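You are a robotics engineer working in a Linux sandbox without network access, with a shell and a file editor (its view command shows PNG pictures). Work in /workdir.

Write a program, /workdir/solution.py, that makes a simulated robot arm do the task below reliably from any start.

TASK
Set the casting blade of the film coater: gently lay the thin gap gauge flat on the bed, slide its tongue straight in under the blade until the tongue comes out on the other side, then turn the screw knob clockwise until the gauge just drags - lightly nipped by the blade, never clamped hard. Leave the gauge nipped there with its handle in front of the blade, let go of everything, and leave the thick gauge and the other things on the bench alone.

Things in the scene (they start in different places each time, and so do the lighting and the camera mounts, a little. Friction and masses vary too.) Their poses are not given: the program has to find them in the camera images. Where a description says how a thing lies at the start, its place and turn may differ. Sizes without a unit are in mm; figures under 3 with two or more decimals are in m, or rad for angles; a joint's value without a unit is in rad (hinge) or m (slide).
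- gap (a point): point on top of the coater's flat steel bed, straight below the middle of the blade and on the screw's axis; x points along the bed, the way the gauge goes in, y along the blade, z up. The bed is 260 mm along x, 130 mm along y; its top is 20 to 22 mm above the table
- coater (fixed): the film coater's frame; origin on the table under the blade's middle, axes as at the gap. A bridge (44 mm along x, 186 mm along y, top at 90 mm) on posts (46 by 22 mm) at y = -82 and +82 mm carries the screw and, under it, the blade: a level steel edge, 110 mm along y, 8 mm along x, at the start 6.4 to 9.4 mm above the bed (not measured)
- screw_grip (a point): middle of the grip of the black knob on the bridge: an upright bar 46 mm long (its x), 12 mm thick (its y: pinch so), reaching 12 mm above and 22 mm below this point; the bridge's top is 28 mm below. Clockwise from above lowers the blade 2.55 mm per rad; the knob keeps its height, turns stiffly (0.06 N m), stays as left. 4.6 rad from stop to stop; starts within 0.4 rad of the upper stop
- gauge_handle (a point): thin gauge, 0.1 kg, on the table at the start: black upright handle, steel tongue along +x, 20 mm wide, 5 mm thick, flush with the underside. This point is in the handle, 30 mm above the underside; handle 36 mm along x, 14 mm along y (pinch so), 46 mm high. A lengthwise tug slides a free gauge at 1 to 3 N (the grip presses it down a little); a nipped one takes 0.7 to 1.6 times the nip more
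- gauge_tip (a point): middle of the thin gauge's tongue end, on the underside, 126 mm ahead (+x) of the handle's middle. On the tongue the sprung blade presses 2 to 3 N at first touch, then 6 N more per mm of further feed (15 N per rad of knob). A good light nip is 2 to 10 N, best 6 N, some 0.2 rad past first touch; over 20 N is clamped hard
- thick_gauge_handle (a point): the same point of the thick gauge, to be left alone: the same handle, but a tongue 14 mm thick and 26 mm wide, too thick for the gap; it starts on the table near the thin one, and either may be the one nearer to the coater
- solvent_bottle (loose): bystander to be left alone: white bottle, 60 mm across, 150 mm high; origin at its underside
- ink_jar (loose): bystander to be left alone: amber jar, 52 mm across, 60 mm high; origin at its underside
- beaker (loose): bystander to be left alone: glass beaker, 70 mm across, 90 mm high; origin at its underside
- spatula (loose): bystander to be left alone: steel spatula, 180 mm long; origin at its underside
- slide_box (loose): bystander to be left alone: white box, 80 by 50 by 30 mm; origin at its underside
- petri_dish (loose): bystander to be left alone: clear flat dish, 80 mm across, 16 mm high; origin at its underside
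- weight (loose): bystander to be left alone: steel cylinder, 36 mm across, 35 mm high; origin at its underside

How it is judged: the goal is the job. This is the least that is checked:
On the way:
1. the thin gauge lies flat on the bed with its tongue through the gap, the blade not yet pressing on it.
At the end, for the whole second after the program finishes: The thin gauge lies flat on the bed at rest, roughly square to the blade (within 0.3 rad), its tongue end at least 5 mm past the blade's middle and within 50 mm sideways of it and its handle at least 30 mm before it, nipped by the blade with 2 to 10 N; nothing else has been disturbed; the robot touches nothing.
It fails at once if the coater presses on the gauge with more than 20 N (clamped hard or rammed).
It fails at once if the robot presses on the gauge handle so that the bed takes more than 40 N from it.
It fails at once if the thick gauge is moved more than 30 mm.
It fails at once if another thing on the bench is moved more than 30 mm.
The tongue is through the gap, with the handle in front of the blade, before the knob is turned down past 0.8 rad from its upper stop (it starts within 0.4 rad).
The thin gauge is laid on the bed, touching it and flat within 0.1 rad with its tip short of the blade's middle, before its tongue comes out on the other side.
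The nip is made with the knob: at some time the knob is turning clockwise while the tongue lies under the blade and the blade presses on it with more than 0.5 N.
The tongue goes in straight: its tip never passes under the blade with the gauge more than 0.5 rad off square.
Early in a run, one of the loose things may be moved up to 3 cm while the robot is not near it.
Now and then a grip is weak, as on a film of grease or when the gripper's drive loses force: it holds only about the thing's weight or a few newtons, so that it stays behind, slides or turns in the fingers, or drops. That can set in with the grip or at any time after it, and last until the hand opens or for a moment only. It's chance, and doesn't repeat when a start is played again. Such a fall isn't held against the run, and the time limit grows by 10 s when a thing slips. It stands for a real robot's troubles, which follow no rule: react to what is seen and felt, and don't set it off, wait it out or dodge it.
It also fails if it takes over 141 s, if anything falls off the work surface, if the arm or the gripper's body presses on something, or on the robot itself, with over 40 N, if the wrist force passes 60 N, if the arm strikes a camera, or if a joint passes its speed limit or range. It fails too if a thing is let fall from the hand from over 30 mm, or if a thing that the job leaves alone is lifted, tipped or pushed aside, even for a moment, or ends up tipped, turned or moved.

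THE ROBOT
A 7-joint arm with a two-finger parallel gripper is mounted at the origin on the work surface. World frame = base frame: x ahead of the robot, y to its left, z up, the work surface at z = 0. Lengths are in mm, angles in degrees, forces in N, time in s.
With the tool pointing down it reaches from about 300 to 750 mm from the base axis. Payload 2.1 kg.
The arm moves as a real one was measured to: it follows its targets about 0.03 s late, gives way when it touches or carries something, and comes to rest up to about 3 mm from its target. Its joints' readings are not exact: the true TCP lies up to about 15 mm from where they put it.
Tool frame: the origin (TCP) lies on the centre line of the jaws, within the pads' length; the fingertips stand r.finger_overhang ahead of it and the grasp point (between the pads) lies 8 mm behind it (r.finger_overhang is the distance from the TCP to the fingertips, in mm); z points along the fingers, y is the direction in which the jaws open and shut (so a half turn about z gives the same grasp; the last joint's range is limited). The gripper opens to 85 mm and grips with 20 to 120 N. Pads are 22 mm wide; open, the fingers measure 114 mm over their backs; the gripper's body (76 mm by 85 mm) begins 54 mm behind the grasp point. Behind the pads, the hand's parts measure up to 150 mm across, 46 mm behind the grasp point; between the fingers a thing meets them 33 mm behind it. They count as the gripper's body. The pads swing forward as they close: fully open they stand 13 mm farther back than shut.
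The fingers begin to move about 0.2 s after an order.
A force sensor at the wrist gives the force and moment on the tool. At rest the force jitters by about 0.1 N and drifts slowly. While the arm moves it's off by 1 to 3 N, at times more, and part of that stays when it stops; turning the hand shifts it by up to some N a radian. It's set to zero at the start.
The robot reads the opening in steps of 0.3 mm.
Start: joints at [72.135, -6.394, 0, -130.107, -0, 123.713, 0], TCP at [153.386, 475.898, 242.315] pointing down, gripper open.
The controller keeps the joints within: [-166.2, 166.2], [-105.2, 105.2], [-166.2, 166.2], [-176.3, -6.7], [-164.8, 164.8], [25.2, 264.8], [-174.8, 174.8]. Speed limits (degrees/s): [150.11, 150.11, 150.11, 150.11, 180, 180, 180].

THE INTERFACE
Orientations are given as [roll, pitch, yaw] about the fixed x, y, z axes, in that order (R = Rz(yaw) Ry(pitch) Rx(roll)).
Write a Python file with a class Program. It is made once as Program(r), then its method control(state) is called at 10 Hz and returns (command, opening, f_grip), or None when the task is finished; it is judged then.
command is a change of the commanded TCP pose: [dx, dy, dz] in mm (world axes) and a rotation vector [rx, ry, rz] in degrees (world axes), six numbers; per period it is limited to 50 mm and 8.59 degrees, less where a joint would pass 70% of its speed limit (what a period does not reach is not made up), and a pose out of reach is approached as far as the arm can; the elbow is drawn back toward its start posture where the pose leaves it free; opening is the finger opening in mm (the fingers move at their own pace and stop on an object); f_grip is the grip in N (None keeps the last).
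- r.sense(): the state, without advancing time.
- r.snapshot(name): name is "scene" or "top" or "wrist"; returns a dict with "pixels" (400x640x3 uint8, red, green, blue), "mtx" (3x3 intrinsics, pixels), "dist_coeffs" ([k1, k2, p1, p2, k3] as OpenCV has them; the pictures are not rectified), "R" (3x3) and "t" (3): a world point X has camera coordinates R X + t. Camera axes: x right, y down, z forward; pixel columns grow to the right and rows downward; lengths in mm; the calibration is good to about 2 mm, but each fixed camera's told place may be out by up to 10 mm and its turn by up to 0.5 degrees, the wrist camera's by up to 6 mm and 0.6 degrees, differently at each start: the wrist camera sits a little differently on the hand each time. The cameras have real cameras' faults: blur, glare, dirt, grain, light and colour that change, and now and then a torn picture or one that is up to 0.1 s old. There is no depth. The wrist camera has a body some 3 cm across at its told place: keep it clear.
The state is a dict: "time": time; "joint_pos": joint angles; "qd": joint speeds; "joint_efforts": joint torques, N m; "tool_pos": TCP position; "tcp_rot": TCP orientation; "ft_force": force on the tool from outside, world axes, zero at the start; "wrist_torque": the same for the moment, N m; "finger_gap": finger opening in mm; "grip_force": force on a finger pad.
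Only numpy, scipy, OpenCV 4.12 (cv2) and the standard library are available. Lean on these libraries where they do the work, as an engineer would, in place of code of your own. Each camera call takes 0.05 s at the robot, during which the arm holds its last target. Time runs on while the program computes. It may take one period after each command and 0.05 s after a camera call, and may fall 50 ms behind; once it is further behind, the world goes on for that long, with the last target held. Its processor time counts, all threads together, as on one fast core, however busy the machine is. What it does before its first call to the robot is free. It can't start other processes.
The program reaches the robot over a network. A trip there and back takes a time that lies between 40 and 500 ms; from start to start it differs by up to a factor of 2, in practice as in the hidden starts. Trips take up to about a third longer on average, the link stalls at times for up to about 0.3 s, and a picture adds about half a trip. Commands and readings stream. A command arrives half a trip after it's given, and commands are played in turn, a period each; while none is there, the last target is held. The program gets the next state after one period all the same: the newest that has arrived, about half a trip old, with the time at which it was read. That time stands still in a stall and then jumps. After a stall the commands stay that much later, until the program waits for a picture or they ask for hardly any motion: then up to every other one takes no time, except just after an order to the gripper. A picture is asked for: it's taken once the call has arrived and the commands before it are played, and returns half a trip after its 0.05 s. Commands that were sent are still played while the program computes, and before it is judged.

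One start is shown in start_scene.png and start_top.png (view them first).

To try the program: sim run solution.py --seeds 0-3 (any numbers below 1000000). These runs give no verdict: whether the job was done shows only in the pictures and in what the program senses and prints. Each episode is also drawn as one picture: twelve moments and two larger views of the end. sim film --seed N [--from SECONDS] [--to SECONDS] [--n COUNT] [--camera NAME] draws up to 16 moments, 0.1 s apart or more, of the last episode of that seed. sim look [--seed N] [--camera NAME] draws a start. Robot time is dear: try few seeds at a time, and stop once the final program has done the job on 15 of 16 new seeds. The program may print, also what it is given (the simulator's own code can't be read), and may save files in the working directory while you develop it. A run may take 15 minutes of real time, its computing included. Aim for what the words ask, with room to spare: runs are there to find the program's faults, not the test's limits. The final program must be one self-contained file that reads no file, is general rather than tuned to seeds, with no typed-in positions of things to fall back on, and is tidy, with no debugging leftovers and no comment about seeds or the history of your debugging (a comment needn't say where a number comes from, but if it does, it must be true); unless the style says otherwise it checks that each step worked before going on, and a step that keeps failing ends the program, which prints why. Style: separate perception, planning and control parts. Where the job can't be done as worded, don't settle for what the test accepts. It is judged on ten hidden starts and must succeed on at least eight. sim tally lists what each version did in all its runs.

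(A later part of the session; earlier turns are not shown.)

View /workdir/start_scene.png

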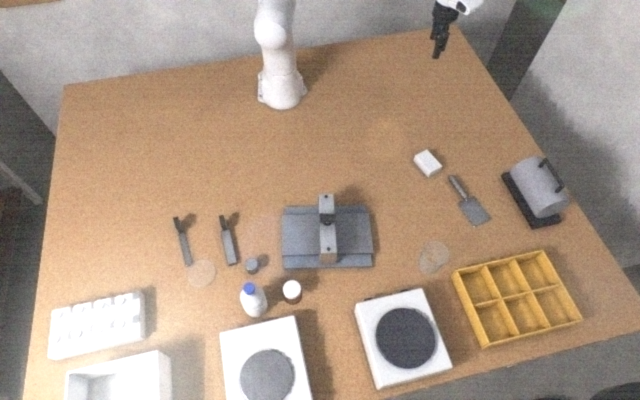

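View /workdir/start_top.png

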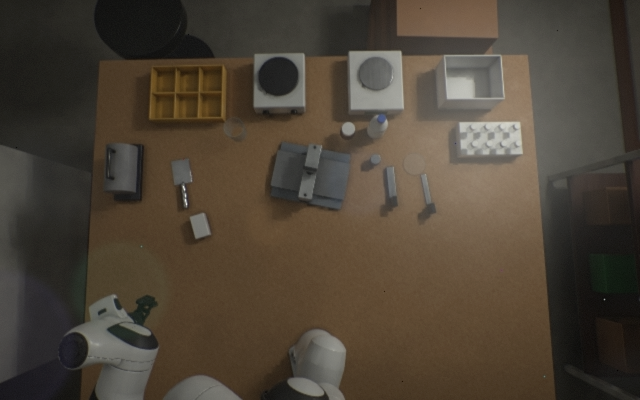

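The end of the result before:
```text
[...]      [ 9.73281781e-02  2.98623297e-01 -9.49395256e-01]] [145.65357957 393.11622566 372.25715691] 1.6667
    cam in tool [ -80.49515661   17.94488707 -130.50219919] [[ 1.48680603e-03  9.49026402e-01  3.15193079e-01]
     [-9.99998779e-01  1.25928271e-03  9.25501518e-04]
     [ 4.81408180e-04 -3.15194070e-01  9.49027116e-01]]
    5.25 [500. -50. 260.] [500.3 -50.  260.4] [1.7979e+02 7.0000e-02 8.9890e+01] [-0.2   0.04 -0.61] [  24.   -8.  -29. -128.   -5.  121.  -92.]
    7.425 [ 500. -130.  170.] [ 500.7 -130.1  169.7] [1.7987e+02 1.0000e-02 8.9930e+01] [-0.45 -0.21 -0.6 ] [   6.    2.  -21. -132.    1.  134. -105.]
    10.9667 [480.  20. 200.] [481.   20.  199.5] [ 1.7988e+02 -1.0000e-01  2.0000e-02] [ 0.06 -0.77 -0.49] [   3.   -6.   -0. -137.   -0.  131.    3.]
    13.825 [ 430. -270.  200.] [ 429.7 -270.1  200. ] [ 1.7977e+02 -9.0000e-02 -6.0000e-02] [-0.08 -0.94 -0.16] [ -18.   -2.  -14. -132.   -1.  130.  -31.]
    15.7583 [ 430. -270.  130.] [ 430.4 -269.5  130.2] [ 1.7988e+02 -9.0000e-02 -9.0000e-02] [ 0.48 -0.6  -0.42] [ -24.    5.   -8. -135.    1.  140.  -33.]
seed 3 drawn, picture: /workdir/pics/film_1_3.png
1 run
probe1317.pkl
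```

```bash
cd /workdir; python3 -c "
import cv2,numpy as np,pickle
D=pickle.load(open('d/probe1317.pkl','rb'))
im=[d['pixels'][...,::-1] for d in D[2:]]
cv2.imwrite('m.png',cv2.resize(np.vstack([np.hstack(im[i:i+2]) for i in (0,2,4)]),None,fx=1.4,fy=1.4,interpolation=cv2.INTER_CUBIC))"
```

View /workdir/m.png

View /workdir/pics/film_1_3.png

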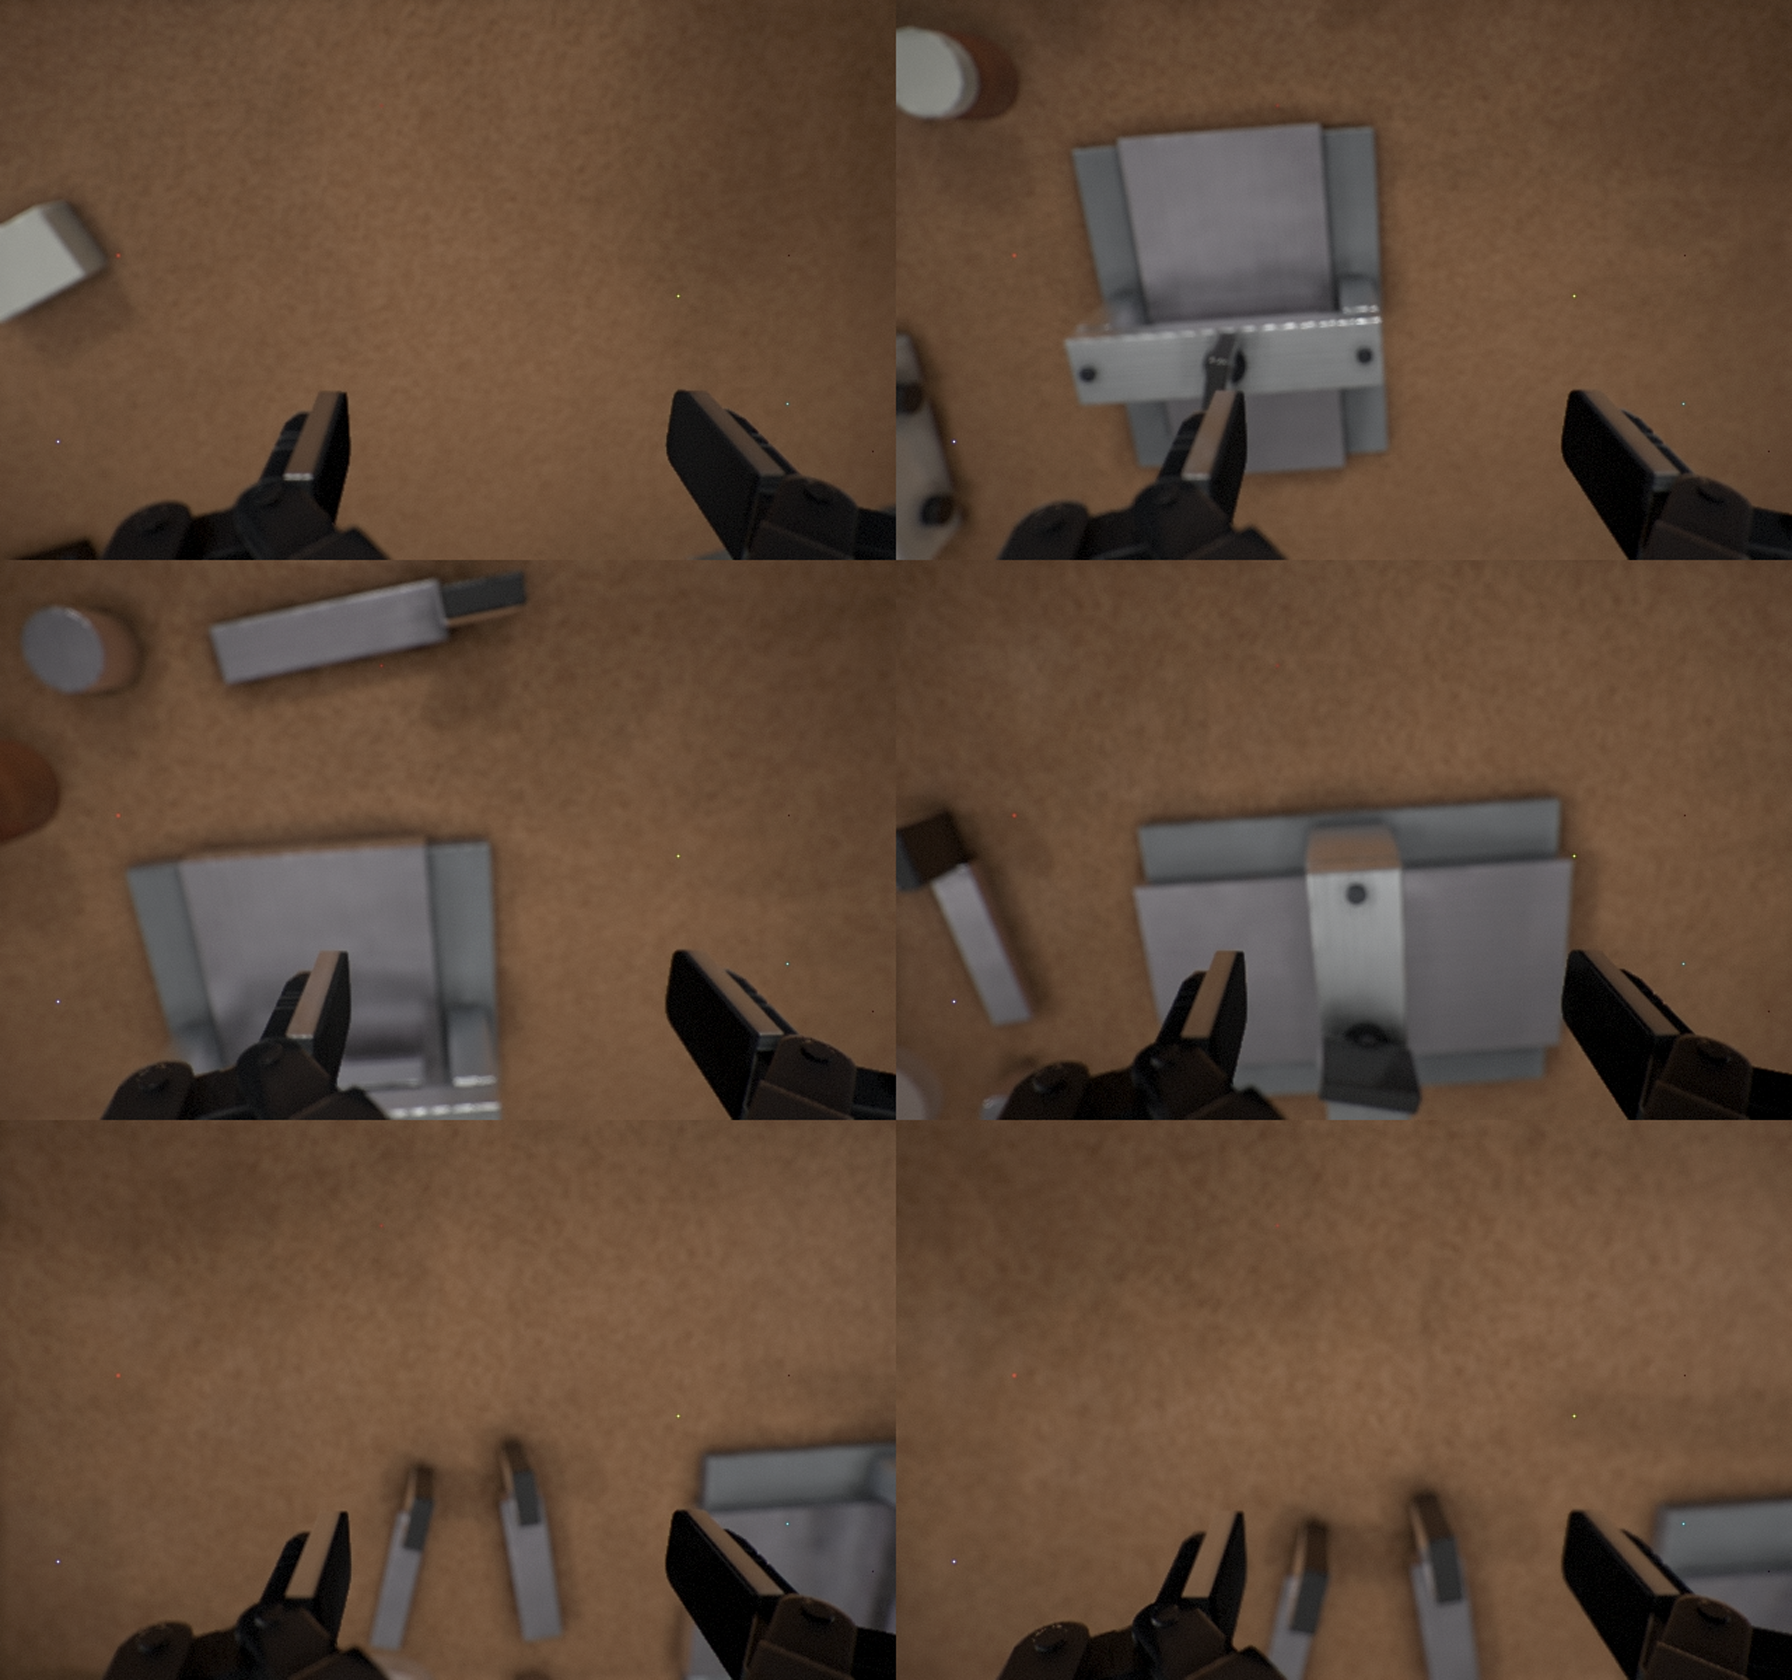

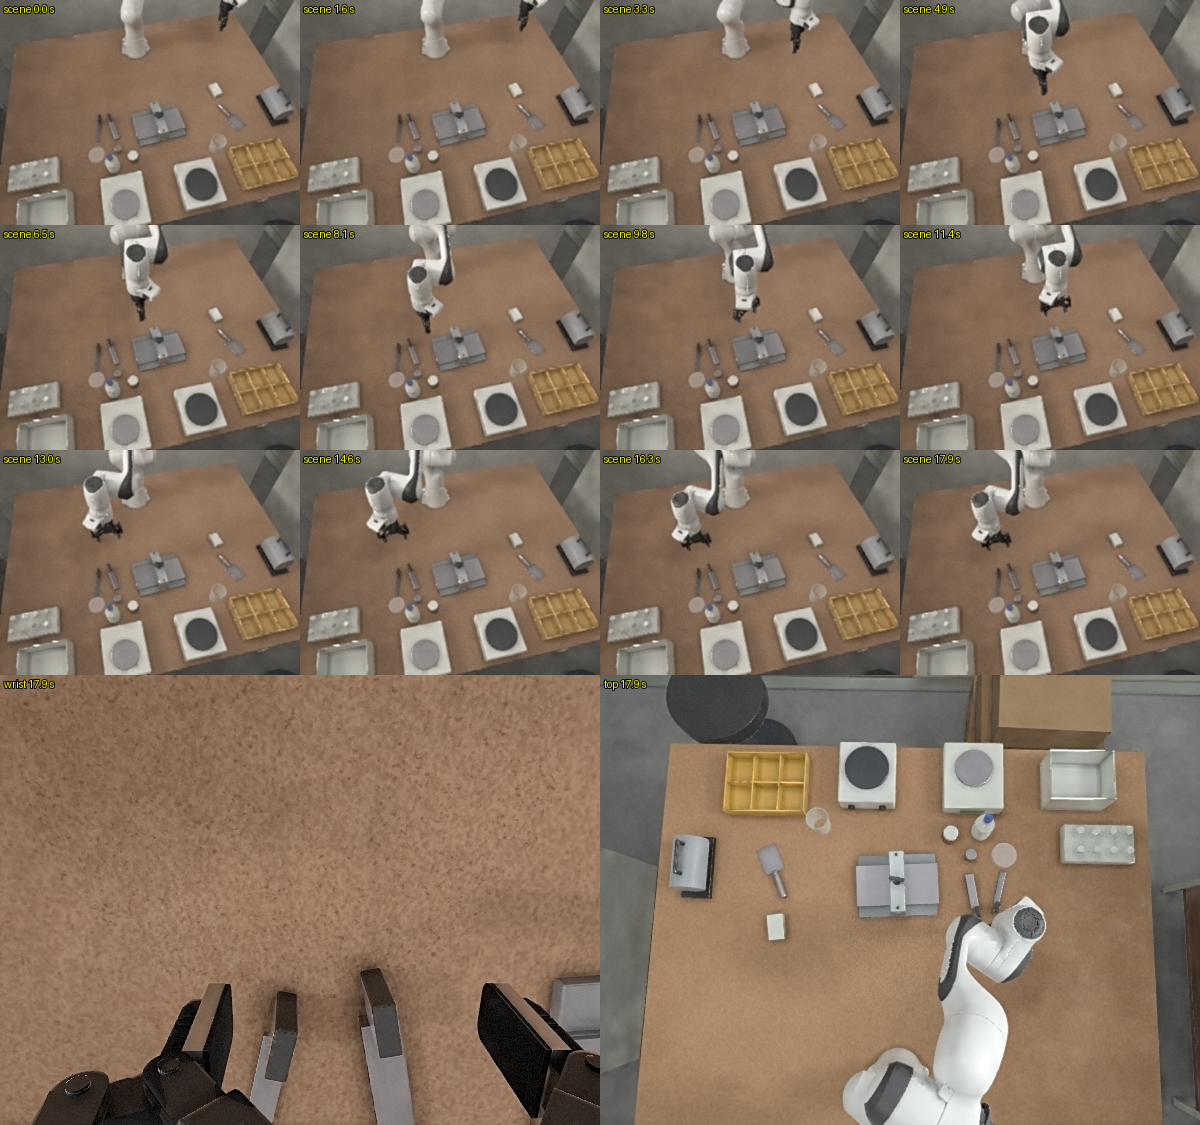

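```bash
cd /workdir; cat > t1.py <<'E'
import cv2,numpy as np,pickle
from scipy.spatial.transform import Rotation as Ro
D=pickle.load(open('d/probe1317.pkl','rb'))
def proj(d,X): return cv2.projectPoints(np.array(X,float),cv2.Rodrigues(d['R'])[0],d['t'],d['mtx'],np.array(d['dist_coeffs']))[0][:,0]
for d in D[2:]:
    st=d['state'];R=Ro.from_euler('xyz',st['tcp_rot'],degrees=True)
    print(R.inv().apply(-d['R'].T@d['t']-st['tool_pos']),Ro.from_matrix(R.inv().as_matrix()@d['R'].T).as_rotvec(degrees=True))
d=D[2];st=d['state'];R=Ro.from_euler('xyz',st['tcp_rot'],degrees=True)
im=cv2.resize((255*(d['pixels'][...,::-1]/255.)**.6).astype('u1'),None,fx=3,fy=3,interpolation=cv2.INTER_CUBIC)
for y in(-42.7,42.7):
    P=proj(d,R.apply([[-11,y,-2],[11,y,-2],[11,y,-39.5],[-11,y,-39.5]])+st['tool_pos'])
    cv2.polylines(im,[np.int32(P*3+1)],True,(0,255,0))
a=im[750:,300:]
def ortho(d,z,c,h,res):
    u,v=np.meshgrid(np.arange(-h[0],h[0],res),np.arange(-h[1],h[1],res))
    P=proj(d,np.c_[c[0]-v.ravel(),c[1]-u.ravel(),np.full(u.size,z)]).reshape(*u.shape,2).astype('f4')
    return cv2.remap(d['pixels'][...,::-1],P,None,cv2.INTER_CUBIC)
b=np.hstack([ortho(D[k],12,(575,0),(202.5,150),.5) for k in (3,6-1)])
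cv2.imwrite('m.png',np.vstack([a,b]))
E
python3 t1.py
```

View /workdir/m.png

```text
[ -80.49481614   17.9442116  -130.50244389] [-14.44807697  14.38374125 -89.07841632]
[ -80.52998103   17.93896101 -130.54795806] [-14.45662955  14.37784655 -89.07801564]
[ -80.54765812   17.91733968 -130.49353314] [-14.43632513  14.37795578 -89.06984523]
[ -80.49557378   17.94574022 -130.5018371 ] [-14.44782057  14.38357228 -89.07815496]
[ -80.55101297   18.03177748 -130.48919332] [-14.44838719  14.38386181 -89.07269301]
[ -80.47793075   17.9285006  -130.5253345 ] [-14.45194506  14.37236771 -89.08533506]
```

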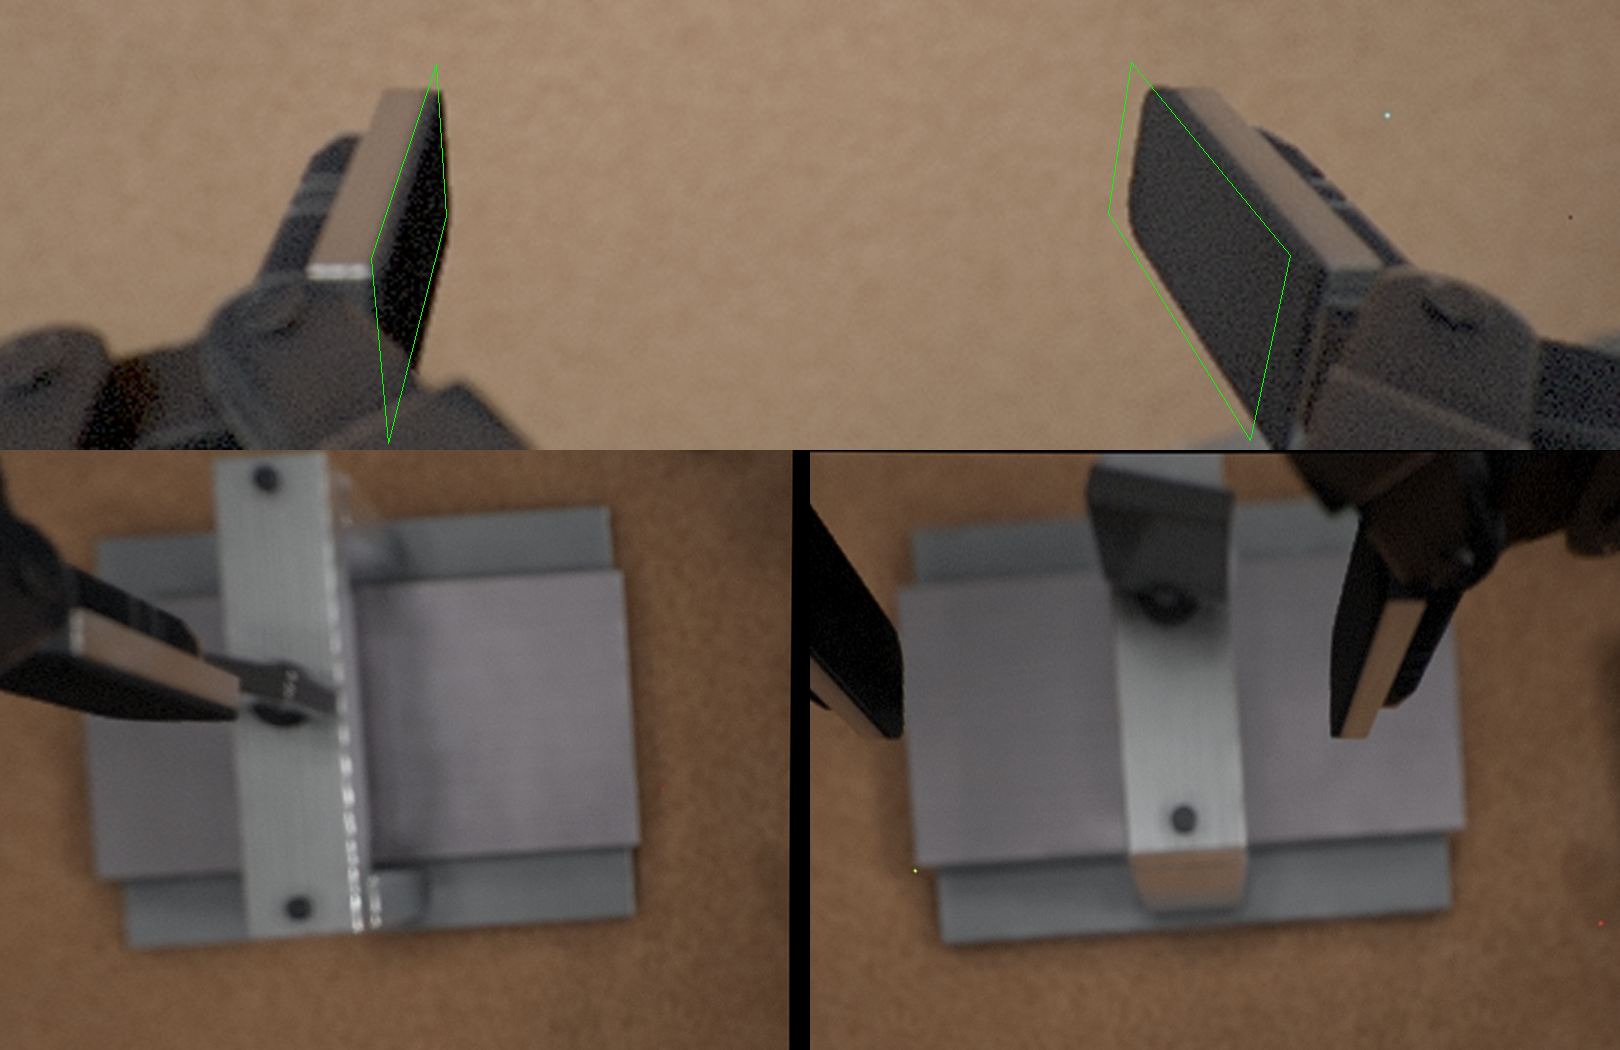

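```bash
cd /workdir; for s in 6 7 8 9 10 11 12 13 14 15 16 17; do sim look --seed $s --camera top >/dev/null; done
cat > p1.py <<'E'
import math
from dataclasses import dataclass, replace

import cv2
import numpy as np
from scipy.ndimage import map_coordinates, maximum_filter
from scipy.optimize import least_squares
from scipy.spatial.transform import Rotation

cv2.setNumThreads(1)

def wrap(angle, period=360.0):
    return (angle + period / 2) % period - period / 2

@dataclass(frozen=True)
class Pose:
    """An upright frame: origin in mm, yaw in degrees."""
    x: float
    y: float
    z: float
    yaw: float

    @property
    def origin(self):
        return np.array([self.x, self.y, self.z])

    @property
    def axes(self):
        c, s = math.cos(math.radians(self.yaw)), math.sin(math.radians(self.yaw))
        return np.array([[c, -s, 0], [s, c, 0], [0, 0, 1]])

    def to_world(self, points):
        return np.asarray(points, float) @ self.axes.T + self.origin

    def to_local(self, points):
        return (np.asarray(points, float) - self.origin) @ self.axes

    def moved(self, dx=0.0, dy=0.0, dz=0.0, turn=0.0):
        return Pose(*self.to_world([dx, dy, dz]), self.yaw + turn)

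class View:
    def __init__(self, shot, shift=np.zeros(3)):
        self.mtx = np.asarray(shot["mtx"], float)
        self.dist = np.asarray(shot["dist_coeffs"], float)
        self.rot = np.asarray(shot["R"], float)
        self.trans = np.asarray(shot["t"], float) + shift
        self.centre = -self.rot.T @ self.trans
        self.rgb = cv2.GaussianBlur(shot["pixels"].astype(np.float32), (0, 0), 0.8)

    def project(self, points):
        cam = np.asarray(points) @ self.rot.T + self.trans
        x, y = (np.clip(cam[..., i] / np.maximum(cam[..., 2], 1), -1.2, 1.2) for i in (0, 1))
        k1, k2, p1, p2, k3 = self.dist
        r2 = x * x + y * y
        radial = 1 + r2 * (k1 + r2 * (k2 + r2 * k3))
        u = x * radial + 2 * p1 * x * y + p2 * (r2 + 2 * x * x)
        v = y * radial + 2 * p2 * x * y + p1 * (r2 + 2 * y * y)
        return np.stack([u, v], -1) * self.mtx.diagonal()[:2] + self.mtx[:2, 2]

    def plan_view(self, xs, ys, z):
        grid = np.stack(np.broadcast_arrays(xs[None, :], ys[:, None], z), -1)
        return cv2.remap(self.rgb, self.project(grid).astype(np.float32), None, cv2.INTER_LINEAR, borderMode=cv2.BORDER_REPLICATE)

def foreignness(rgb):
    chroma = rgb / (rgb.sum(-1, keepdims=True) + 10)
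    warmth = chroma[..., 0] - chroma[..., 2]
    table = np.median(warmth)
    return np.clip((table - warmth) / (0.7*table), 0, 1)

def darkness(rgb):
    level = rgb.max(-1)
    return np.clip(1.6-1.6*level / np.median(level), 0, 1)

def kernel(patches, yaw, step):
    reach = max(math.hypot(max(abs(x0), abs(x1)), max(abs(y0), abs(y1))) for x0, x1, y0, y1, _ in patches)
    line = np.arange(-math.ceil(reach / step), math.ceil(reach / step) + 1) * step
    c, s = math.cos(math.radians(yaw)), math.sin(math.radians(yaw))
    x, y = c * line[None, :] + s * line[:, None], c * line[:, None] - s * line[None, :]
    total = np.zeros(x.shape, np.float32)
    for x0, x1, y0, y1, weight in patches:
        inside = np.clip(np.minimum(x - x0, x1 - x) / step + 0.5, 0, 1) * np.clip(np.minimum(y - y0, y1 - y) / step + 0.5, 0, 1)
        total += weight * inside / inside.sum()
    return total

COATER_LOOK = {foreignness: [(-128,128,-100,100,1),(-150,-136,-100,100,-.25),(136,150,-100,100,-.25),(-128,128,110,125,-.25),(-128,128,-125,-110,-.25)]}
GAUGE_LOOK = {foreignness: [(-14,124,-8,8,1),(-14,124,18,28,-.5),(-14,124,-28,-18,-.5),(132,144,-10,10,-.15),(-44,-30,-10,10,-.15)],
   darkness: [(-16,16,-7,7,.6),(30,120,-7,7,-.3)]}

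def search(view, look, bounds, z, step, yaws, count=1):
    xs, ys = np.arange(*bounds[0], step), np.arange(*bounds[1], step)
    rgb = view.plan_view(xs, ys, z)
    maps = {cue: cue(rgb) for cue in look}
    scores = np.array([sum(cv2.filter2D(maps[cue], -1, kernel(patches, yaw, step), borderType=cv2.BORDER_CONSTANT) for cue, patches in look.items()) for yaw in yaws])
    best = scores.max(0)
    rows, cols = np.nonzero(best == maximum_filter(best, int(50 / step)))
    order = np.argsort(-best[rows, cols])[:count]
    return [(Pose(xs[j], ys[i], 0.0, float(yaws[scores[:, i, j].argmax()])), float(best[i, j])) for i, j in zip(rows[order], cols[order])]
E
cat > t2.py <<'E'
from p1 import *
import pickle,time
D=pickle.load(open('d/probe1317.pkl','rb'))
out=[]
for f in ['start_top.png']+[f'pics/look_{i}.png' for i in [*range(1,7),*range(9,21)]]+['start_top.png']:
    d=dict(D[0]);im=cv2.imread(f);d['pixels']=im[...,::-1];v=View(d)
    t=time.process_time()
    c=search(v,COATER_LOOK,((250,800),(-600,600)),15,6,np.arange(0,180,5),2);t1=time.process_time()
    g=search(v,GAUGE_LOOK,((250,780),(-600,600)),15,4,np.arange(0,360,6),4)
    print(f,round(t1-t,2),round(time.process_time()-t1,2),[(int(p.x),int(p.y),p.yaw,round(s,2)) for p,s in c],[(int(p.x),int(p.y),p.yaw,round(s,2)) for p,s in g])
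    cv2.polylines(im,[np.int32(v.project(c[0][0].to_world([[-130,-102,15],[130,-102,15],[130,102,15],[-130,102,15]])))],True,(0,255,0))
    for k,(p,s) in enumerate(g):
        P=np.int32(v.project(p.to_world([[0,0,15],[126,0,15]])));col=(0,255,0) if k<2 else (0,0,255)
        cv2.polylines(im,[P],0,col);cv2.circle(im,tuple(P[0]),2,col)
    out.append(im[100:280,140:500])
cv2.imwrite('m.png',np.vstack([np.hstack(out[i:i+4]) for i in range(0,20,4)]))
E
python3 t2.py
```

View /workdir/m.png

```text
start_top.png 0.38 1.87 [(610, 24, 80.0, 0.82), (670, -510, 5.0, 0.46)] [(498, 472, 348.0, 0.73), (542, 148, 0.0, 0.69), (514, 40, 264.0, 0.65), (374, 436, 294.0, 0.57)]
pics/look_1.png 0.35 2.11 [(598, 114, 75.0, 0.79), (670, -504, 0.0, 0.36)] [(414, -252, 36.0, 1.36), (506, -268, 18.0, 1.15), (506, -188, 216.0, 0.83), (670, -472, 270.0, 0.69)]
pics/look_2.png 0.35 1.97 [(484, 96, 110.0, 0.94), (688, -498, 100.0, 0.34)] [(506, -372, 342.0, 1.33), (386, -288, 354.0, 1.3), (490, -300, 174.0, 0.91), (614, -408, 162.0, 0.9)]
pics/look_3.png 0.34 1.91 [(472, 138, 75.0, 0.94), (688, -474, 80.0, 0.37)] [(510, -280, 12.0, 1.34), (398, -328, 348.0, 1.25), (622, -256, 192.0, 0.86), (506, -348, 168.0, 0.85)]
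pics/look_4.png 0.34 1.79 [(580, 6, 95.0, 0.93), (586, -120, 95.0, 0.33)] [(498, -244, 12.0, 1.28), (490, -300, 348.0, 1.26), (598, -316, 174.0, 0.88), (610, -220, 192.0, 0.8)]
pics/look_5.png 0.39 1.89 [(574, 114, 75.0, 0.95), (538, -306, 20.0, 0.28)] [(466, -264, 0.0, 1.28), (462, -356, 6.0, 1.2), (574, -256, 186.0, 0.9), (578, -340, 186.0, 0.66)]
pics/look_6.png 0.34 1.84 [(604, 0, 75.0, 0.9), (676, -552, 5.0, 0.35)] [(366, -280, 6.0, 1.33), (486, -356, 12.0, 1.3), (470, -272, 186.0, 1.01), (586, -328, 198.0, 0.9)]
pics/look_9.png 0.34 1.87 [(484, 42, 85.0, 0.92), (766, -576, 0.0, 0.31)] [(366, -312, 342.0, 1.35), (498, -412, 6.0, 1.2), (658, -476, 270.0, 0.8), (382, 40, 276.0, 0.78)]
pics/look_10.png 0.34 1.84 [(526, 24, 80.0, 0.94), (706, -474, 80.0, 0.25)] [(458, -244, 348.0, 1.35), (446, -368, 354.0, 1.28), (550, -364, 186.0, 0.8), (566, -268, 168.0, 0.78)]
pics/look_11.png 0.36 2.0 [(412, 90, 100.0, 0.95), (664, -504, 0.0, 0.33)] [(370, -172, 354.0, 1.41), (310, -348, 348.0, 1.4), (310, 184, 18.0, 0.82), (482, -176, 180.0, 0.76)]
pics/look_12.png 0.36 1.91 [(508, 156, 105.0, 0.96), (700, -498, 90.0, 0.33)] [(478, -268, 0.0, 1.32), (442, -324, 342.0, 1.16), (590, -268, 180.0, 0.85), (562, 276, 294.0, 0.79)]
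pics/look_13.png 0.35 1.88 [(520, -18, 75.0, 0.94), (682, -510, 165.0, 0.35)] [(482, -212, 354.0, 1.3), (458, -308, 0.0, 1.3), (762, -472, 270.0, 0.77), (594, -224, 174.0, 0.75)]
pics/look_14.png 0.35 1.88 [(526, 192, 75.0, 0.88), (358, -30, 165.0, 0.52)] [(470, -384, 24.0, 1.2), (470, -272, 6.0, 1.03), (570, -340, 204.0, 0.92), (582, -260, 186.0, 0.8)]
pics/look_15.png 0.35 1.81 [(538, 216, 80.0, 0.93), (688, -522, 175.0, 0.33)] [(534, -264, 348.0, 1.29), (398, -296, 342.0, 1.18), (642, -280, 174.0, 0.87), (494, -320, 168.0, 0.85)]
pics/look_16.png 0.33 1.86 [(514, 150, 85.0, 0.92), (676, -504, 0.0, 0.32)] [(466, -336, 342.0, 1.36), (386, -268, 0.0, 1.28), (494, -264, 186.0, 0.82), (574, -364, 168.0, 0.79)]
pics/look_17.png 0.45 1.93 [(628, 162, 105.0, 0.93), (706, -534, 135.0, 0.32)] [(478, -228, 6.0, 1.42), (394, -324, 12.0, 1.34), (586, -208, 192.0, 0.9), (498, -296, 198.0, 0.88)]
pics/look_18.png 0.4 1.9 [(508, 78, 75.0, 0.94), (670, -498, 110.0, 0.33)] [(546, -408, 0.0, 1.38), (458, -316, 348.0, 1.36), (658, -404, 186.0, 0.78), (566, -340, 168.0, 0.76)]
pics/look_19.png 0.34 1.99 [(574, 90, 85.0, 0.94), (688, -480, 90.0, 0.32)] [(362, -248, 0.0, 1.32), (458, -304, 0.0, 1.28), (566, -304, 180.0, 0.78), (478, -248, 180.0, 0.78)]
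pics/look_20.png 0.34 1.82 [(526, 66, 85.0, 0.94), (700, -474, 85.0, 0.3)] [(490, -284, 354.0, 1.36), (414, -364, 6.0, 1.24), (602, -296, 174.0, 0.77), (542, 416, 12.0, 0.77)]
start_top.png 0.34 1.78 [(610, 24, 80.0, 0.82), (670, -510, 5.0, 0.46)] [(498, 472, 348.0, 0.73), (542, 148, 0.0, 0.69), (514, 40, 264.0, 0.65), (374, 436, 294.0, 0.57)]
```

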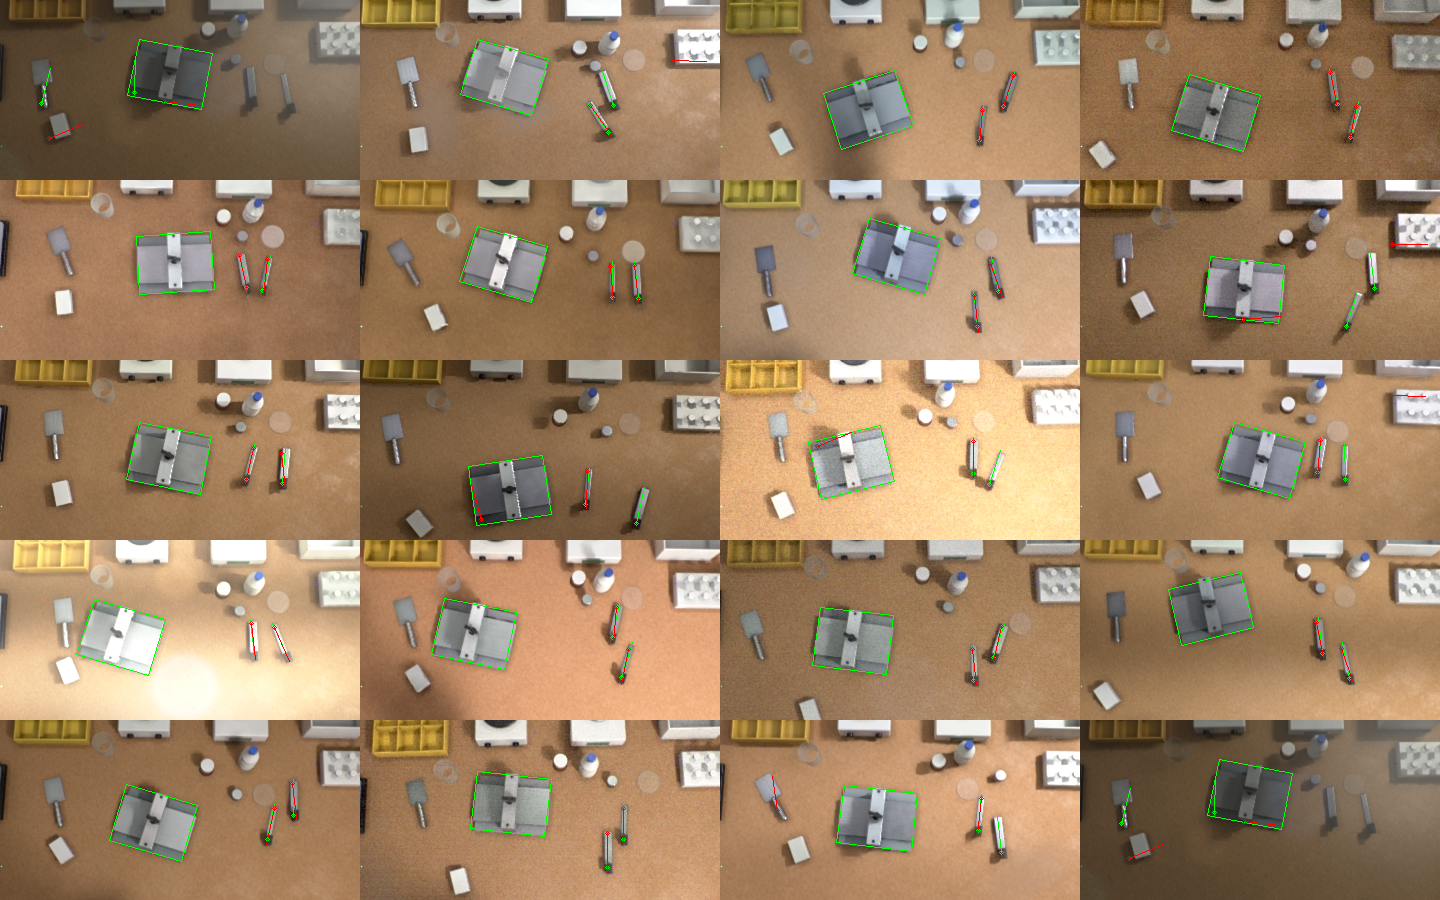

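```bash
cd /workdir; cat > perc.py <<'E'
import math
from dataclasses import dataclass, replace

import cv2
import numpy as np
from scipy.ndimage import maximum_filter
from scipy.optimize import least_squares
from scipy.spatial.transform import Rotation

cv2.setNumThreads(1)

# ----------------------------------------------------------------------------
# Geometry: mm and degrees; a box is (x0, x1, y0, y1, z0, z1)
# ----------------------------------------------------------------------------

BED_TOP = 21.0
KNOB_TOP = 130.0
KNOB_THICKNESS = 12.0
HANDLE_THICKNESS = 14.0
TIP_AHEAD = 126.0
FULL_OPENING = 85.0

HANDLE = (-18, 18, -7, 7, 0, 46)
THIN_GAUGE = [HANDLE, (18, TIP_AHEAD, -10, 10, 0, 5)]
THICK_GAUGE = [HANDLE, (18, TIP_AHEAD, -13, 13, 0, 14)]
KNOB = [(-23, 23, -6, 6, 96, KNOB_TOP)]
COATER = [(-130, 130, -102, 102, 0, 10),        # base plate, as measured in pictures
          (-130, 130, -65, 65, 10, BED_TOP),
          (-22, 22, -93, 93, 76, 90)]


def wrap(angle, period=360.0):
    return (angle + period / 2) % period - period / 2


@dataclass(frozen=True)
class Pose:
    """An upright frame."""
    x: float
    y: float
    z: float
    yaw: float

    @property
    def origin(self):
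        return np.array([self.x, self.y, self.z])

    @property
    def axes(self):
        c, s = math.cos(math.radians(self.yaw)), math.sin(math.radians(self.yaw))
        return np.array([[c, -s, 0], [s, c, 0], [0, 0, 1]])

    def to_world(self, points):
        return np.asarray(points, float) @ self.axes.T + self.origin

    def to_local(self, points):
        return (np.asarray(points, float) - self.origin) @ self.axes

    def moved(self, dx=0.0, dy=0.0, dz=0.0, turn=0.0):
        """This frame, shifted along its own axes and then turned."""
        return Pose(*self.to_world([dx, dy, dz]), self.yaw + turn)

    def __str__(self):
        return f"({self.x:.1f}, {self.y:.1f}, {self.z:.1f}; {self.yaw:.1f} deg)"


def pad_boxes(opening):
    """The two finger pads in the upright frame at the TCP."""
    tip = -11.0 + 13.0 * (opening / FULL_OPENING) ** 2.5
    half = opening / 2
    return [(-11, 11, half, half + 7, tip, tip + 37), (-11, 11, -half - 7, -half, tip, tip + 37)]


def finger_boxes(opening):
    """Generous bounds on what the fingers hide from the wrist camera."""
    tip, half = pad_boxes(opening)[0][4], opening / 2
    return [(-15, 15, half - 2, half + 18, tip - 3, 60), (-15, 15, -half - 18, 2 - half, tip - 3, 60),
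            (-22, 22, half - 8, 75, tip + 32, 90), (-22, 22, -75, 8 - half, tip + 32, 90)]


# ----------------------------------------------------------------------------
# Perception
# ----------------------------------------------------------------------------

class View:
    """A picture with its calibration; for the wrist camera also where the hand was."""

    def __init__(self, shot, hand=None, opening=FULL_OPENING, shift=(0.0, 0.0, 0.0)):
        self.mtx = np.asarray(shot["mtx"], float)
        self.dist = np.asarray(shot["dist_coeffs"], float)
        self.rot = np.asarray(shot["R"], float)
        self.trans = np.asarray(shot["t"], float) + shift
        self.centre = -self.rot.T @ self.trans
        self.rgb = cv2.GaussianBlur(shot["pixels"].astype(np.float32), (0, 0), 1.0)
        self.hand, self.opening = hand, opening

    def project(self, points):
        cam = np.asarray(points) @ self.rot.T + self.trans
        x, y = (np.clip(cam[..., i] / np.maximum(cam[..., 2], 1), -1.2, 1.2) for i in (0, 1))
        k1, k2, p1, p2, k3 = self.dist
        r2 = x * x + y * y
        radial = 1 + r2 * (k1 + r2 * (k2 + r2 * k3))
        u = x * radial + 2 * p1 * x * y + p2 * (r2 + 2 * x * x)
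        v = y * radial + 2 * p2 * x * y + p1 * (r2 + 2 * y * y)
        return np.stack([u, v], -1) * self.mtx.diagonal()[:2] + self.mtx[:2, 2]

    def colours(self, pixels):
        """The colours at a two-dimensional array of pixel positions."""
        return cv2.remap(self.rgb, pixels.astype(np.float32), None, cv2.INTER_LINEAR,
                         borderMode=cv2.BORDER_REPLICATE)

    def in_frame(self, points):
        pixels = self.project(points)
        return np.all((pixels > 3) & (pixels < np.array(self.rgb.shape[1::-1]) - 4), axis=-1)

    def hidden(self, points, pose, boxes):
        """Which world points lie behind one of the boxes of a thing at this pose."""
        start = pose.to_local(points)
        ray = pose.to_local(self.centre) - start + 1e-9
        hit = np.zeros(start.shape[:-1], bool)
        for box in boxes:
            low = (np.add(box[0::2], 0.1) - start) / ray
            high = (np.add(box[1::2], -0.1) - start) / ray
            enter, leave = np.minimum(low, high).max(-1), np.maximum(low, high).min(-1)
            hit |= (enter < leave) & (leave > 0) & (enter < 1)
        return hit

    def sees(self, points):
        visible = self.in_frame(points)
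        if self.hand is not None:
            visible &= ~self.hidden(points, self.hand, finger_boxes(self.opening))
        return visible


def local_median(image, step, span):
    """Median over a square of about `span` mm of an image with `step` mm per pixel."""
    scale = min(1.0, 25 * step / span)
    small = cv2.resize(image, None, fx=scale, fy=scale, interpolation=cv2.INTER_AREA)
    small = cv2.medianBlur(np.clip(small, 0, 255).astype(np.uint8), 25)
    return cv2.resize(small.astype(np.float32), image.shape[1::-1])


def greyness(rgb, step, span):
    """1 where the colour is as neutral as steel, 0 where it is as warm as the table near by."""
    warmth = 500 * (rgb[..., 0] - rgb[..., 2]) / (rgb.sum(-1) + 10)
    table = np.maximum(local_median(warmth, step, span), 0.3 * np.median(warmth)) + 1
    return np.clip((table - warmth) / (0.7 * table), 0, 1)


def darkness(rgb, step, span):
    """1 where it is far darker than the surroundings, 0 where it is as bright."""
    level = rgb.max(-1)
    return np.clip(1.6 - 1.6 * level / (local_median(level, step, span) + 1), 0, 1)


@dataclass(frozen=True)
class Look:
    """How a thing looks from above: per cue, weighted patches (x0, x1, y0, y1, weight)."""
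    height: float
    span: float
    patches: dict


COATER_LOOK = Look(15, 700, {greyness: [
    (-128, 128, -100, 100, 1), (-152, -136, -100, 100, -0.25), (136, 152, -100, 100, -0.25),
    (-128, 128, 108, 124, -0.25), (-128, 128, -124, -108, -0.25)]})
GAUGE_LOOK = Look(12, 200, {
    greyness: [(-14, 124, -8, 8, 1), (-14, 124, 18, 28, -0.5), (-14, 124, -28, -18, -0.5),
               (132, 144, -10, 10, -0.15), (-44, -30, -10, 10, -0.15)],
    darkness: [(-16, 16, -7, 7, 0.6), (30, 120, -7, 7, -0.3)]})
KNOB_LOOK = Look(KNOB_TOP - 8, 60, {darkness: [
    (-23, 23, -6, 6, 1), (-20, 20, 9, 15, -0.5), (-20, 20, -15, -9, -0.5)]})


def search(view, look, centre, half_size, step, yaws, count=1):
    """The best (pose, score) matches of a look in a rectangle of the table around `centre`."""
    xs, ys = (c + np.arange(-h, h + step, step) for c, h in zip(centre, half_size))
    grid = np.stack(np.broadcast_arrays(xs[None, :], ys[:, None], look.height), -1)
    rgb, seen = view.colours(view.project(grid)), view.sees(grid)
    if seen.mean() < 0.1:
        return []
    rgb[~seen] = np.median(rgb[seen], axis=0)
    cues = {cue: cue(rgb, step, look.span).astype(np.float32) for cue in look.patches}
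    size, side = (len(xs), len(ys)), int(math.hypot(len(xs), len(ys)))
    scores = []
    for yaw in yaws:
        turn = cv2.getRotationMatrix2D((size[0] / 2, size[1] / 2), float(yaw), 1.0)
        turn[:, 2] += (side - np.array(size)) / 2
        score = 0
        for cue, patches in look.patches.items():
            turned = cv2.warpAffine(cues[cue], turn, (side, side))
            for x0, x1, y0, y1, weight in patches:
                window = (max(1, round((x1 - x0) / step)), max(1, round((y1 - y0) / step)))
                middle = ((side - window[0] % 2) / 2 + (x0 + x1) / 2 / step,
                          (side - window[1] % 2) / 2 + (y0 + y1) / 2 / step)
                score = score + weight * cv2.getRectSubPix(cv2.blur(turned, window), (side, side), middle)
        scores.append(cv2.warpAffine(score, turn, size, flags=cv2.INTER_LINEAR | cv2.WARP_INVERSE_MAP))
    scores = np.array(scores)
    best = scores.max(0)
    rows, cols = np.nonzero(best == maximum_filter(best, int(50 / step)))
    order = np.argsort(-best[rows, cols])[:count]
    return [(Pose(xs[j], ys[i], 0.0, float(yaws[scores[:, i, j].argmax()])), float(best[i, j]))
            for i, j in zip(rows[order], cols[order])]


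def edge_pieces(edges, length):
    """Cuts edges (start, end) into pieces of about this length, five points to a piece."""
    pieces = []
    for start, end in np.asarray(edges, float):
        count = max(1, round(np.linalg.norm(end - start) / length))
        pieces.append(np.linspace(start, end, 5 * count + 2)[1:-1].reshape(count, 5, 3))
    return np.concatenate(pieces)


def box_edges(boxes):
    """The rim of each box's top, and the upright edges of the tall ones."""
    edges = []
    for x0, x1, y0, y1, z0, z1 in boxes:
        corners = [(x0, y0), (x1, y0), (x1, y1), (x0, y1)]
        for a, b in zip(corners, corners[1:] + corners[:1]):
            edges.append([(*a, z1), (*b, z1)])
            if z1 - z0 > 30:
                edges.append([(*a, z0 + 8), (*a, z1)])
    return edges


def fit_edges(view, pieces, guess, spread, boxes=(), windows=(10, 6, 3, 2)):
    """Moves a model's edges onto the picture's. `spread` is how far x, y, z and yaw of the
    guess may be out. Returns the pose and the share of the visible edges that were found."""
    def posed(change):
        return Pose(*(guess.origin + change[:3]), guess.yaw + change[3])

    change = np.zeros(4)
    for window in windows:
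        points = posed(change).to_world(pieces)
        used = (view.sees(points) & ~view.hidden(points, posed(change), boxes)).all(1)
        if used.sum() < 6:
            return guess, 0.0
        pixels = view.project(points[used])
        along = pixels[:, -1] - pixels[:, 0]
        normal = along[:, ::-1] * [1, -1] / (np.linalg.norm(along, axis=1, keepdims=True) + 1e-9)
        offsets = np.arange(-window - 3, window + 3.1, 0.5)
        probes = pixels[:, :, None] + offsets[:, None] * normal[:, None, None]
        profile = view.colours(probes.reshape(-1, len(offsets), 2)).reshape(len(pixels), 5, -1, 3).mean(1)
        rise = np.log(profile[:, 4:] + 25) - np.log(profile[:, :-4] + 25)
        strength = np.linalg.norm(rise, axis=-1) + 2 * np.abs(rise[..., 0] - rise[..., 2])
        peaks = strength * (strength == maximum_filter(strength, (1, 3)))
        peaks[:, [0, -1]] = 0
        pick = (peaks * np.exp(-0.5 * (offsets[2:-2] / window) ** 2)).argmax(1)
        weight = np.clip((peaks[np.arange(len(pick)), pick] - 0.03) / 0.09, 0, 1)
        found = pixels[:, 2] + offsets[2:-2][pick, None] * normal
        middles = pieces[used, 2]

        def misses(trial):
            return ((view.project(posed(trial).to_world(middles)) - found) * normal).sum(1)

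        change = least_squares(lambda trial: np.r_[weight * misses(trial), trial / spread], change,
                               loss="cauchy", f_scale=window / 2.5, max_nfev=6).x
    return posed(change), float(np.mean(weight * (np.abs(misses(change)) < 1.8)))


def fit_boxes(view, boxes, guess, spread, piece=10, **options):
    return fit_edges(view, edge_pieces(box_edges(boxes), piece), guess, spread, boxes, **options)


def wrist_camera_shift(shot, hand, opening):
    """The correction to the wrist camera's told place that puts the open pads where they are seen."""
    tip = pad_boxes(opening)[0][4]
    edges = [edge for y in (-opening / 2, opening / 2)
             for edge in ([(-9, y, tip), (9, y, tip)], [(11, y, tip + 2), (11, y, tip + 24)])]
    view = View(shot)
    seen, quality = fit_edges(view, edge_pieces(edges, 4), hand, (8, 8, 8, 0.01), windows=(24, 12, 6, 3))
    return view.rot @ (seen.origin - hand.origin), quality
E
cat > t2.py <<'E'
from perc import *
import pickle,time
D=pickle.load(open('d/probe1317.pkl','rb'))
for f in ['start_top.png']+[f'pics/look_{i}.png' for i in [*range(1,7),*range(9,21)]]:
    d=dict(D[0]);im=cv2.imread(f);d['pixels']=im[...,::-1];v=View(d)
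    t=time.process_time()
    c=search(v,COATER_LOOK,(510,0),(300,600),8,np.arange(0,180,6),2);t1=time.process_time()
    g=search(v,GAUGE_LOOK,(510,0),(270,560),5,np.arange(0,360,8),4)
    print(f,round(t1-t,2),round(time.process_time()-t1,2),[(int(p.x),int(p.y),p.yaw,round(s,2)) for p,s in c],[(int(p.x),int(p.y),p.yaw,round(s,2)) for p,s in g])
v=View(D[1]);print(search(v,COATER_LOOK,(510,0),(300,600),8,np.arange(0,180,6),2),search(v,GAUGE_LOOK,(510,0),(270,560),5,np.arange(0,360,8),4))
for d in D[2:]:
    st=d['state'];h=Pose(*st['tool_pos'],st['tcp_rot'][2]);t=time.process_time()
    print(wrist_camera_shift(d,h,85.4),time.process_time()-t)
E
python3 t2.py
```

```text
start_top.png 0.08 0.23 [(610, 24, 78.0, 0.79), (738, -592, 108.0, 0.53)] [(505, -400, 16.0, 1.09), (525, -265, 8.0, 0.89), (610, -370, 192.0, 0.71), (765, -210, 88.0, 0.66)]
pics/look_1.png 0.03 0.13 [(594, 112, 72.0, 0.69), (570, 88, 162.0, 0.59)] [(410, -250, 32.0, 1.29), (505, -275, 24.0, 1.12), (510, -185, 216.0, 0.83), (670, -475, 272.0, 0.72)]
pics/look_2.png 0.03 0.13 [(482, 96, 108.0, 0.87), (738, -600, 108.0, 0.5)] [(505, -375, 344.0, 1.28), (390, -290, 352.0, 1.25), (490, -300, 176.0, 0.91), (610, -400, 168.0, 0.85)]
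pics/look_3.png 0.03 0.13 [(466, 144, 78.0, 0.88), (746, -592, 108.0, 0.44)] [(510, -275, 8.0, 1.27), (400, -325, 344.0, 1.19), (625, -255, 192.0, 0.81), (510, -350, 168.0, 0.79)]
pics/look_4.png 0.03 0.14 [(578, 8, 90.0, 0.87), (770, -600, 114.0, 0.44)] [(500, -250, 16.0, 1.17), (490, -305, 352.0, 1.16), (600, -315, 176.0, 0.79), (610, -220, 192.0, 0.72)]
pics/look_5.png 0.03 0.15 [(570, 112, 72.0, 0.88), (746, -600, 108.0, 0.43)] [(465, -265, 0.0, 1.18), (465, -355, 8.0, 1.05), (575, -260, 184.0, 0.85), (515, 435, 16.0, 0.6)]
pics/look_6.png 0.05 0.15 [(602, 0, 78.0, 0.84), (738, -600, 108.0, 0.52)] [(365, -285, 8.0, 1.27), (485, -360, 16.0, 1.22), (475, -270, 184.0, 0.96), (580, -330, 200.0, 0.87)]
pics/look_9.png 0.03 0.14 [(490, 40, 84.0, 0.86), (746, -600, 108.0, 0.46)] [(365, -310, 336.0, 1.31), (500, -415, 8.0, 1.24), (640, -550, 0.0, 0.81), (645, -490, 352.0, 0.78)]
pics/look_10.png 0.04 0.14 [(522, 24, 78.0, 0.89), (754, -600, 114.0, 0.39)] [(455, -240, 344.0, 1.33), (450, -370, 352.0, 1.26), (565, -265, 168.0, 0.81), (735, -510, 304.0, 0.81)]
pics/look_11.png 0.03 0.14 [(410, 88, 102.0, 0.89), (714, -600, 108.0, 0.43)] [(310, -345, 344.0, 1.32), (375, -170, 352.0, 1.31), (310, 185, 16.0, 0.85), (480, -175, 184.0, 0.79)]
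pics/look_12.png 0.03 0.15 [(506, 160, 102.0, 0.9), (738, -600, 108.0, 0.48)] [(480, -265, 0.0, 1.2), (440, -320, 336.0, 1.19), (590, -260, 184.0, 0.8), (545, -360, 160.0, 0.76)]
pics/look_13.png 0.04 0.15 [(514, -16, 78.0, 0.9), (762, -592, 108.0, 0.48)] [(480, -210, 352.0, 1.31), (455, -305, 0.0, 1.23), (565, -305, 184.0, 0.77), (595, -220, 176.0, 0.76)]
pics/look_14.png 0.04 0.15 [(522, 192, 72.0, 0.86), (346, -24, 150.0, 0.57)] [(470, -385, 24.0, 1.21), (470, -265, 0.0, 1.02), (570, -335, 208.0, 0.83), (585, -260, 184.0, 0.74)]
pics/look_15.png 0.04 0.14 [(538, 216, 78.0, 0.88), (738, -600, 108.0, 0.47)] [(535, -265, 352.0, 1.2), (395, -295, 344.0, 1.17), (490, -320, 168.0, 0.86), (640, -285, 168.0, 0.84)]
pics/look_16.png 0.04 0.14 [(514, 152, 84.0, 0.88), (770, -600, 108.0, 0.5)] [(465, -340, 344.0, 1.27), (385, -270, 0.0, 1.25), (495, -265, 184.0, 0.86), (575, -365, 168.0, 0.78)]
pics/look_17.png 0.03 0.14 [(626, 160, 102.0, 0.85), (762, -600, 108.0, 0.5)] [(475, -230, 8.0, 1.35), (395, -320, 8.0, 1.28), (505, -300, 192.0, 0.85), (590, -210, 192.0, 0.83)]
pics/look_18.png 0.03 0.13 [(506, 72, 72.0, 0.88), (762, -600, 114.0, 0.45)] [(550, -410, 0.0, 1.31), (455, -320, 352.0, 1.3), (660, -405, 184.0, 0.77), (565, -340, 168.0, 0.76)]
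pics/look_19.png 0.03 0.14 [(570, 88, 90.0, 0.9), (762, -600, 114.0, 0.46)] [(360, -250, 0.0, 1.26), (460, -305, 0.0, 1.2), (475, -245, 184.0, 0.82), (565, -300, 184.0, 0.77)]
pics/look_20.png 0.03 0.13 [(522, 72, 84.0, 0.85), (762, -600, 114.0, 0.41)] [(490, -280, 352.0, 1.31), (415, -365, 8.0, 1.28), (665, -520, 344.0, 0.83), (735, -505, 304.0, 0.82)]
[(Pose(x=np.int64(578), y=np.int64(16), z=0.0, yaw=90.0), 0.8006405830383301), (Pose(x=np.int64(762), y=np.int64(-600), z=0.0, yaw=114.0), 0.44873204827308655)] [(Pose(x=np.int64(500), y=np.int64(-235), z=0.0, yaw=8.0), 1.1800854206085205), (Pose(x=np.int64(500), y=np.int64(-295), z=0.0, yaw=352.0), 0.9298199415206909), (Pose(x=np.int64(620), y=np.int64(-210), z=0.0, yaw=192.0), 0.6594840884208679), (Pose(x=np.int64(625), y=np.int64(420), z=0.0, yaw=208.0), 0.5991594791412354)]
(array([ 0.8715693 ,  0.01990919, -3.19824199]), 1.0) 0.02703419999999923
(array([ 1.13060677,  0.04754741, -2.11037258]), 1.0) 0.022658155000000235
(array([ 1.2746751 ,  0.07479918, -2.2027396 ]), 1.0) 0.024893706000000293
(array([ 1.18074437,  0.03247406, -1.61792532]), 1.0) 0.01966780400000001
(array([ 1.02976003,  0.10067158, -2.22515462]), 1.0) 0.021090902999999273
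(array([ 1.07414110e+00, -2.15161739e-04, -3.14164979e+00]), 1.0) 0.022688958000000703
```

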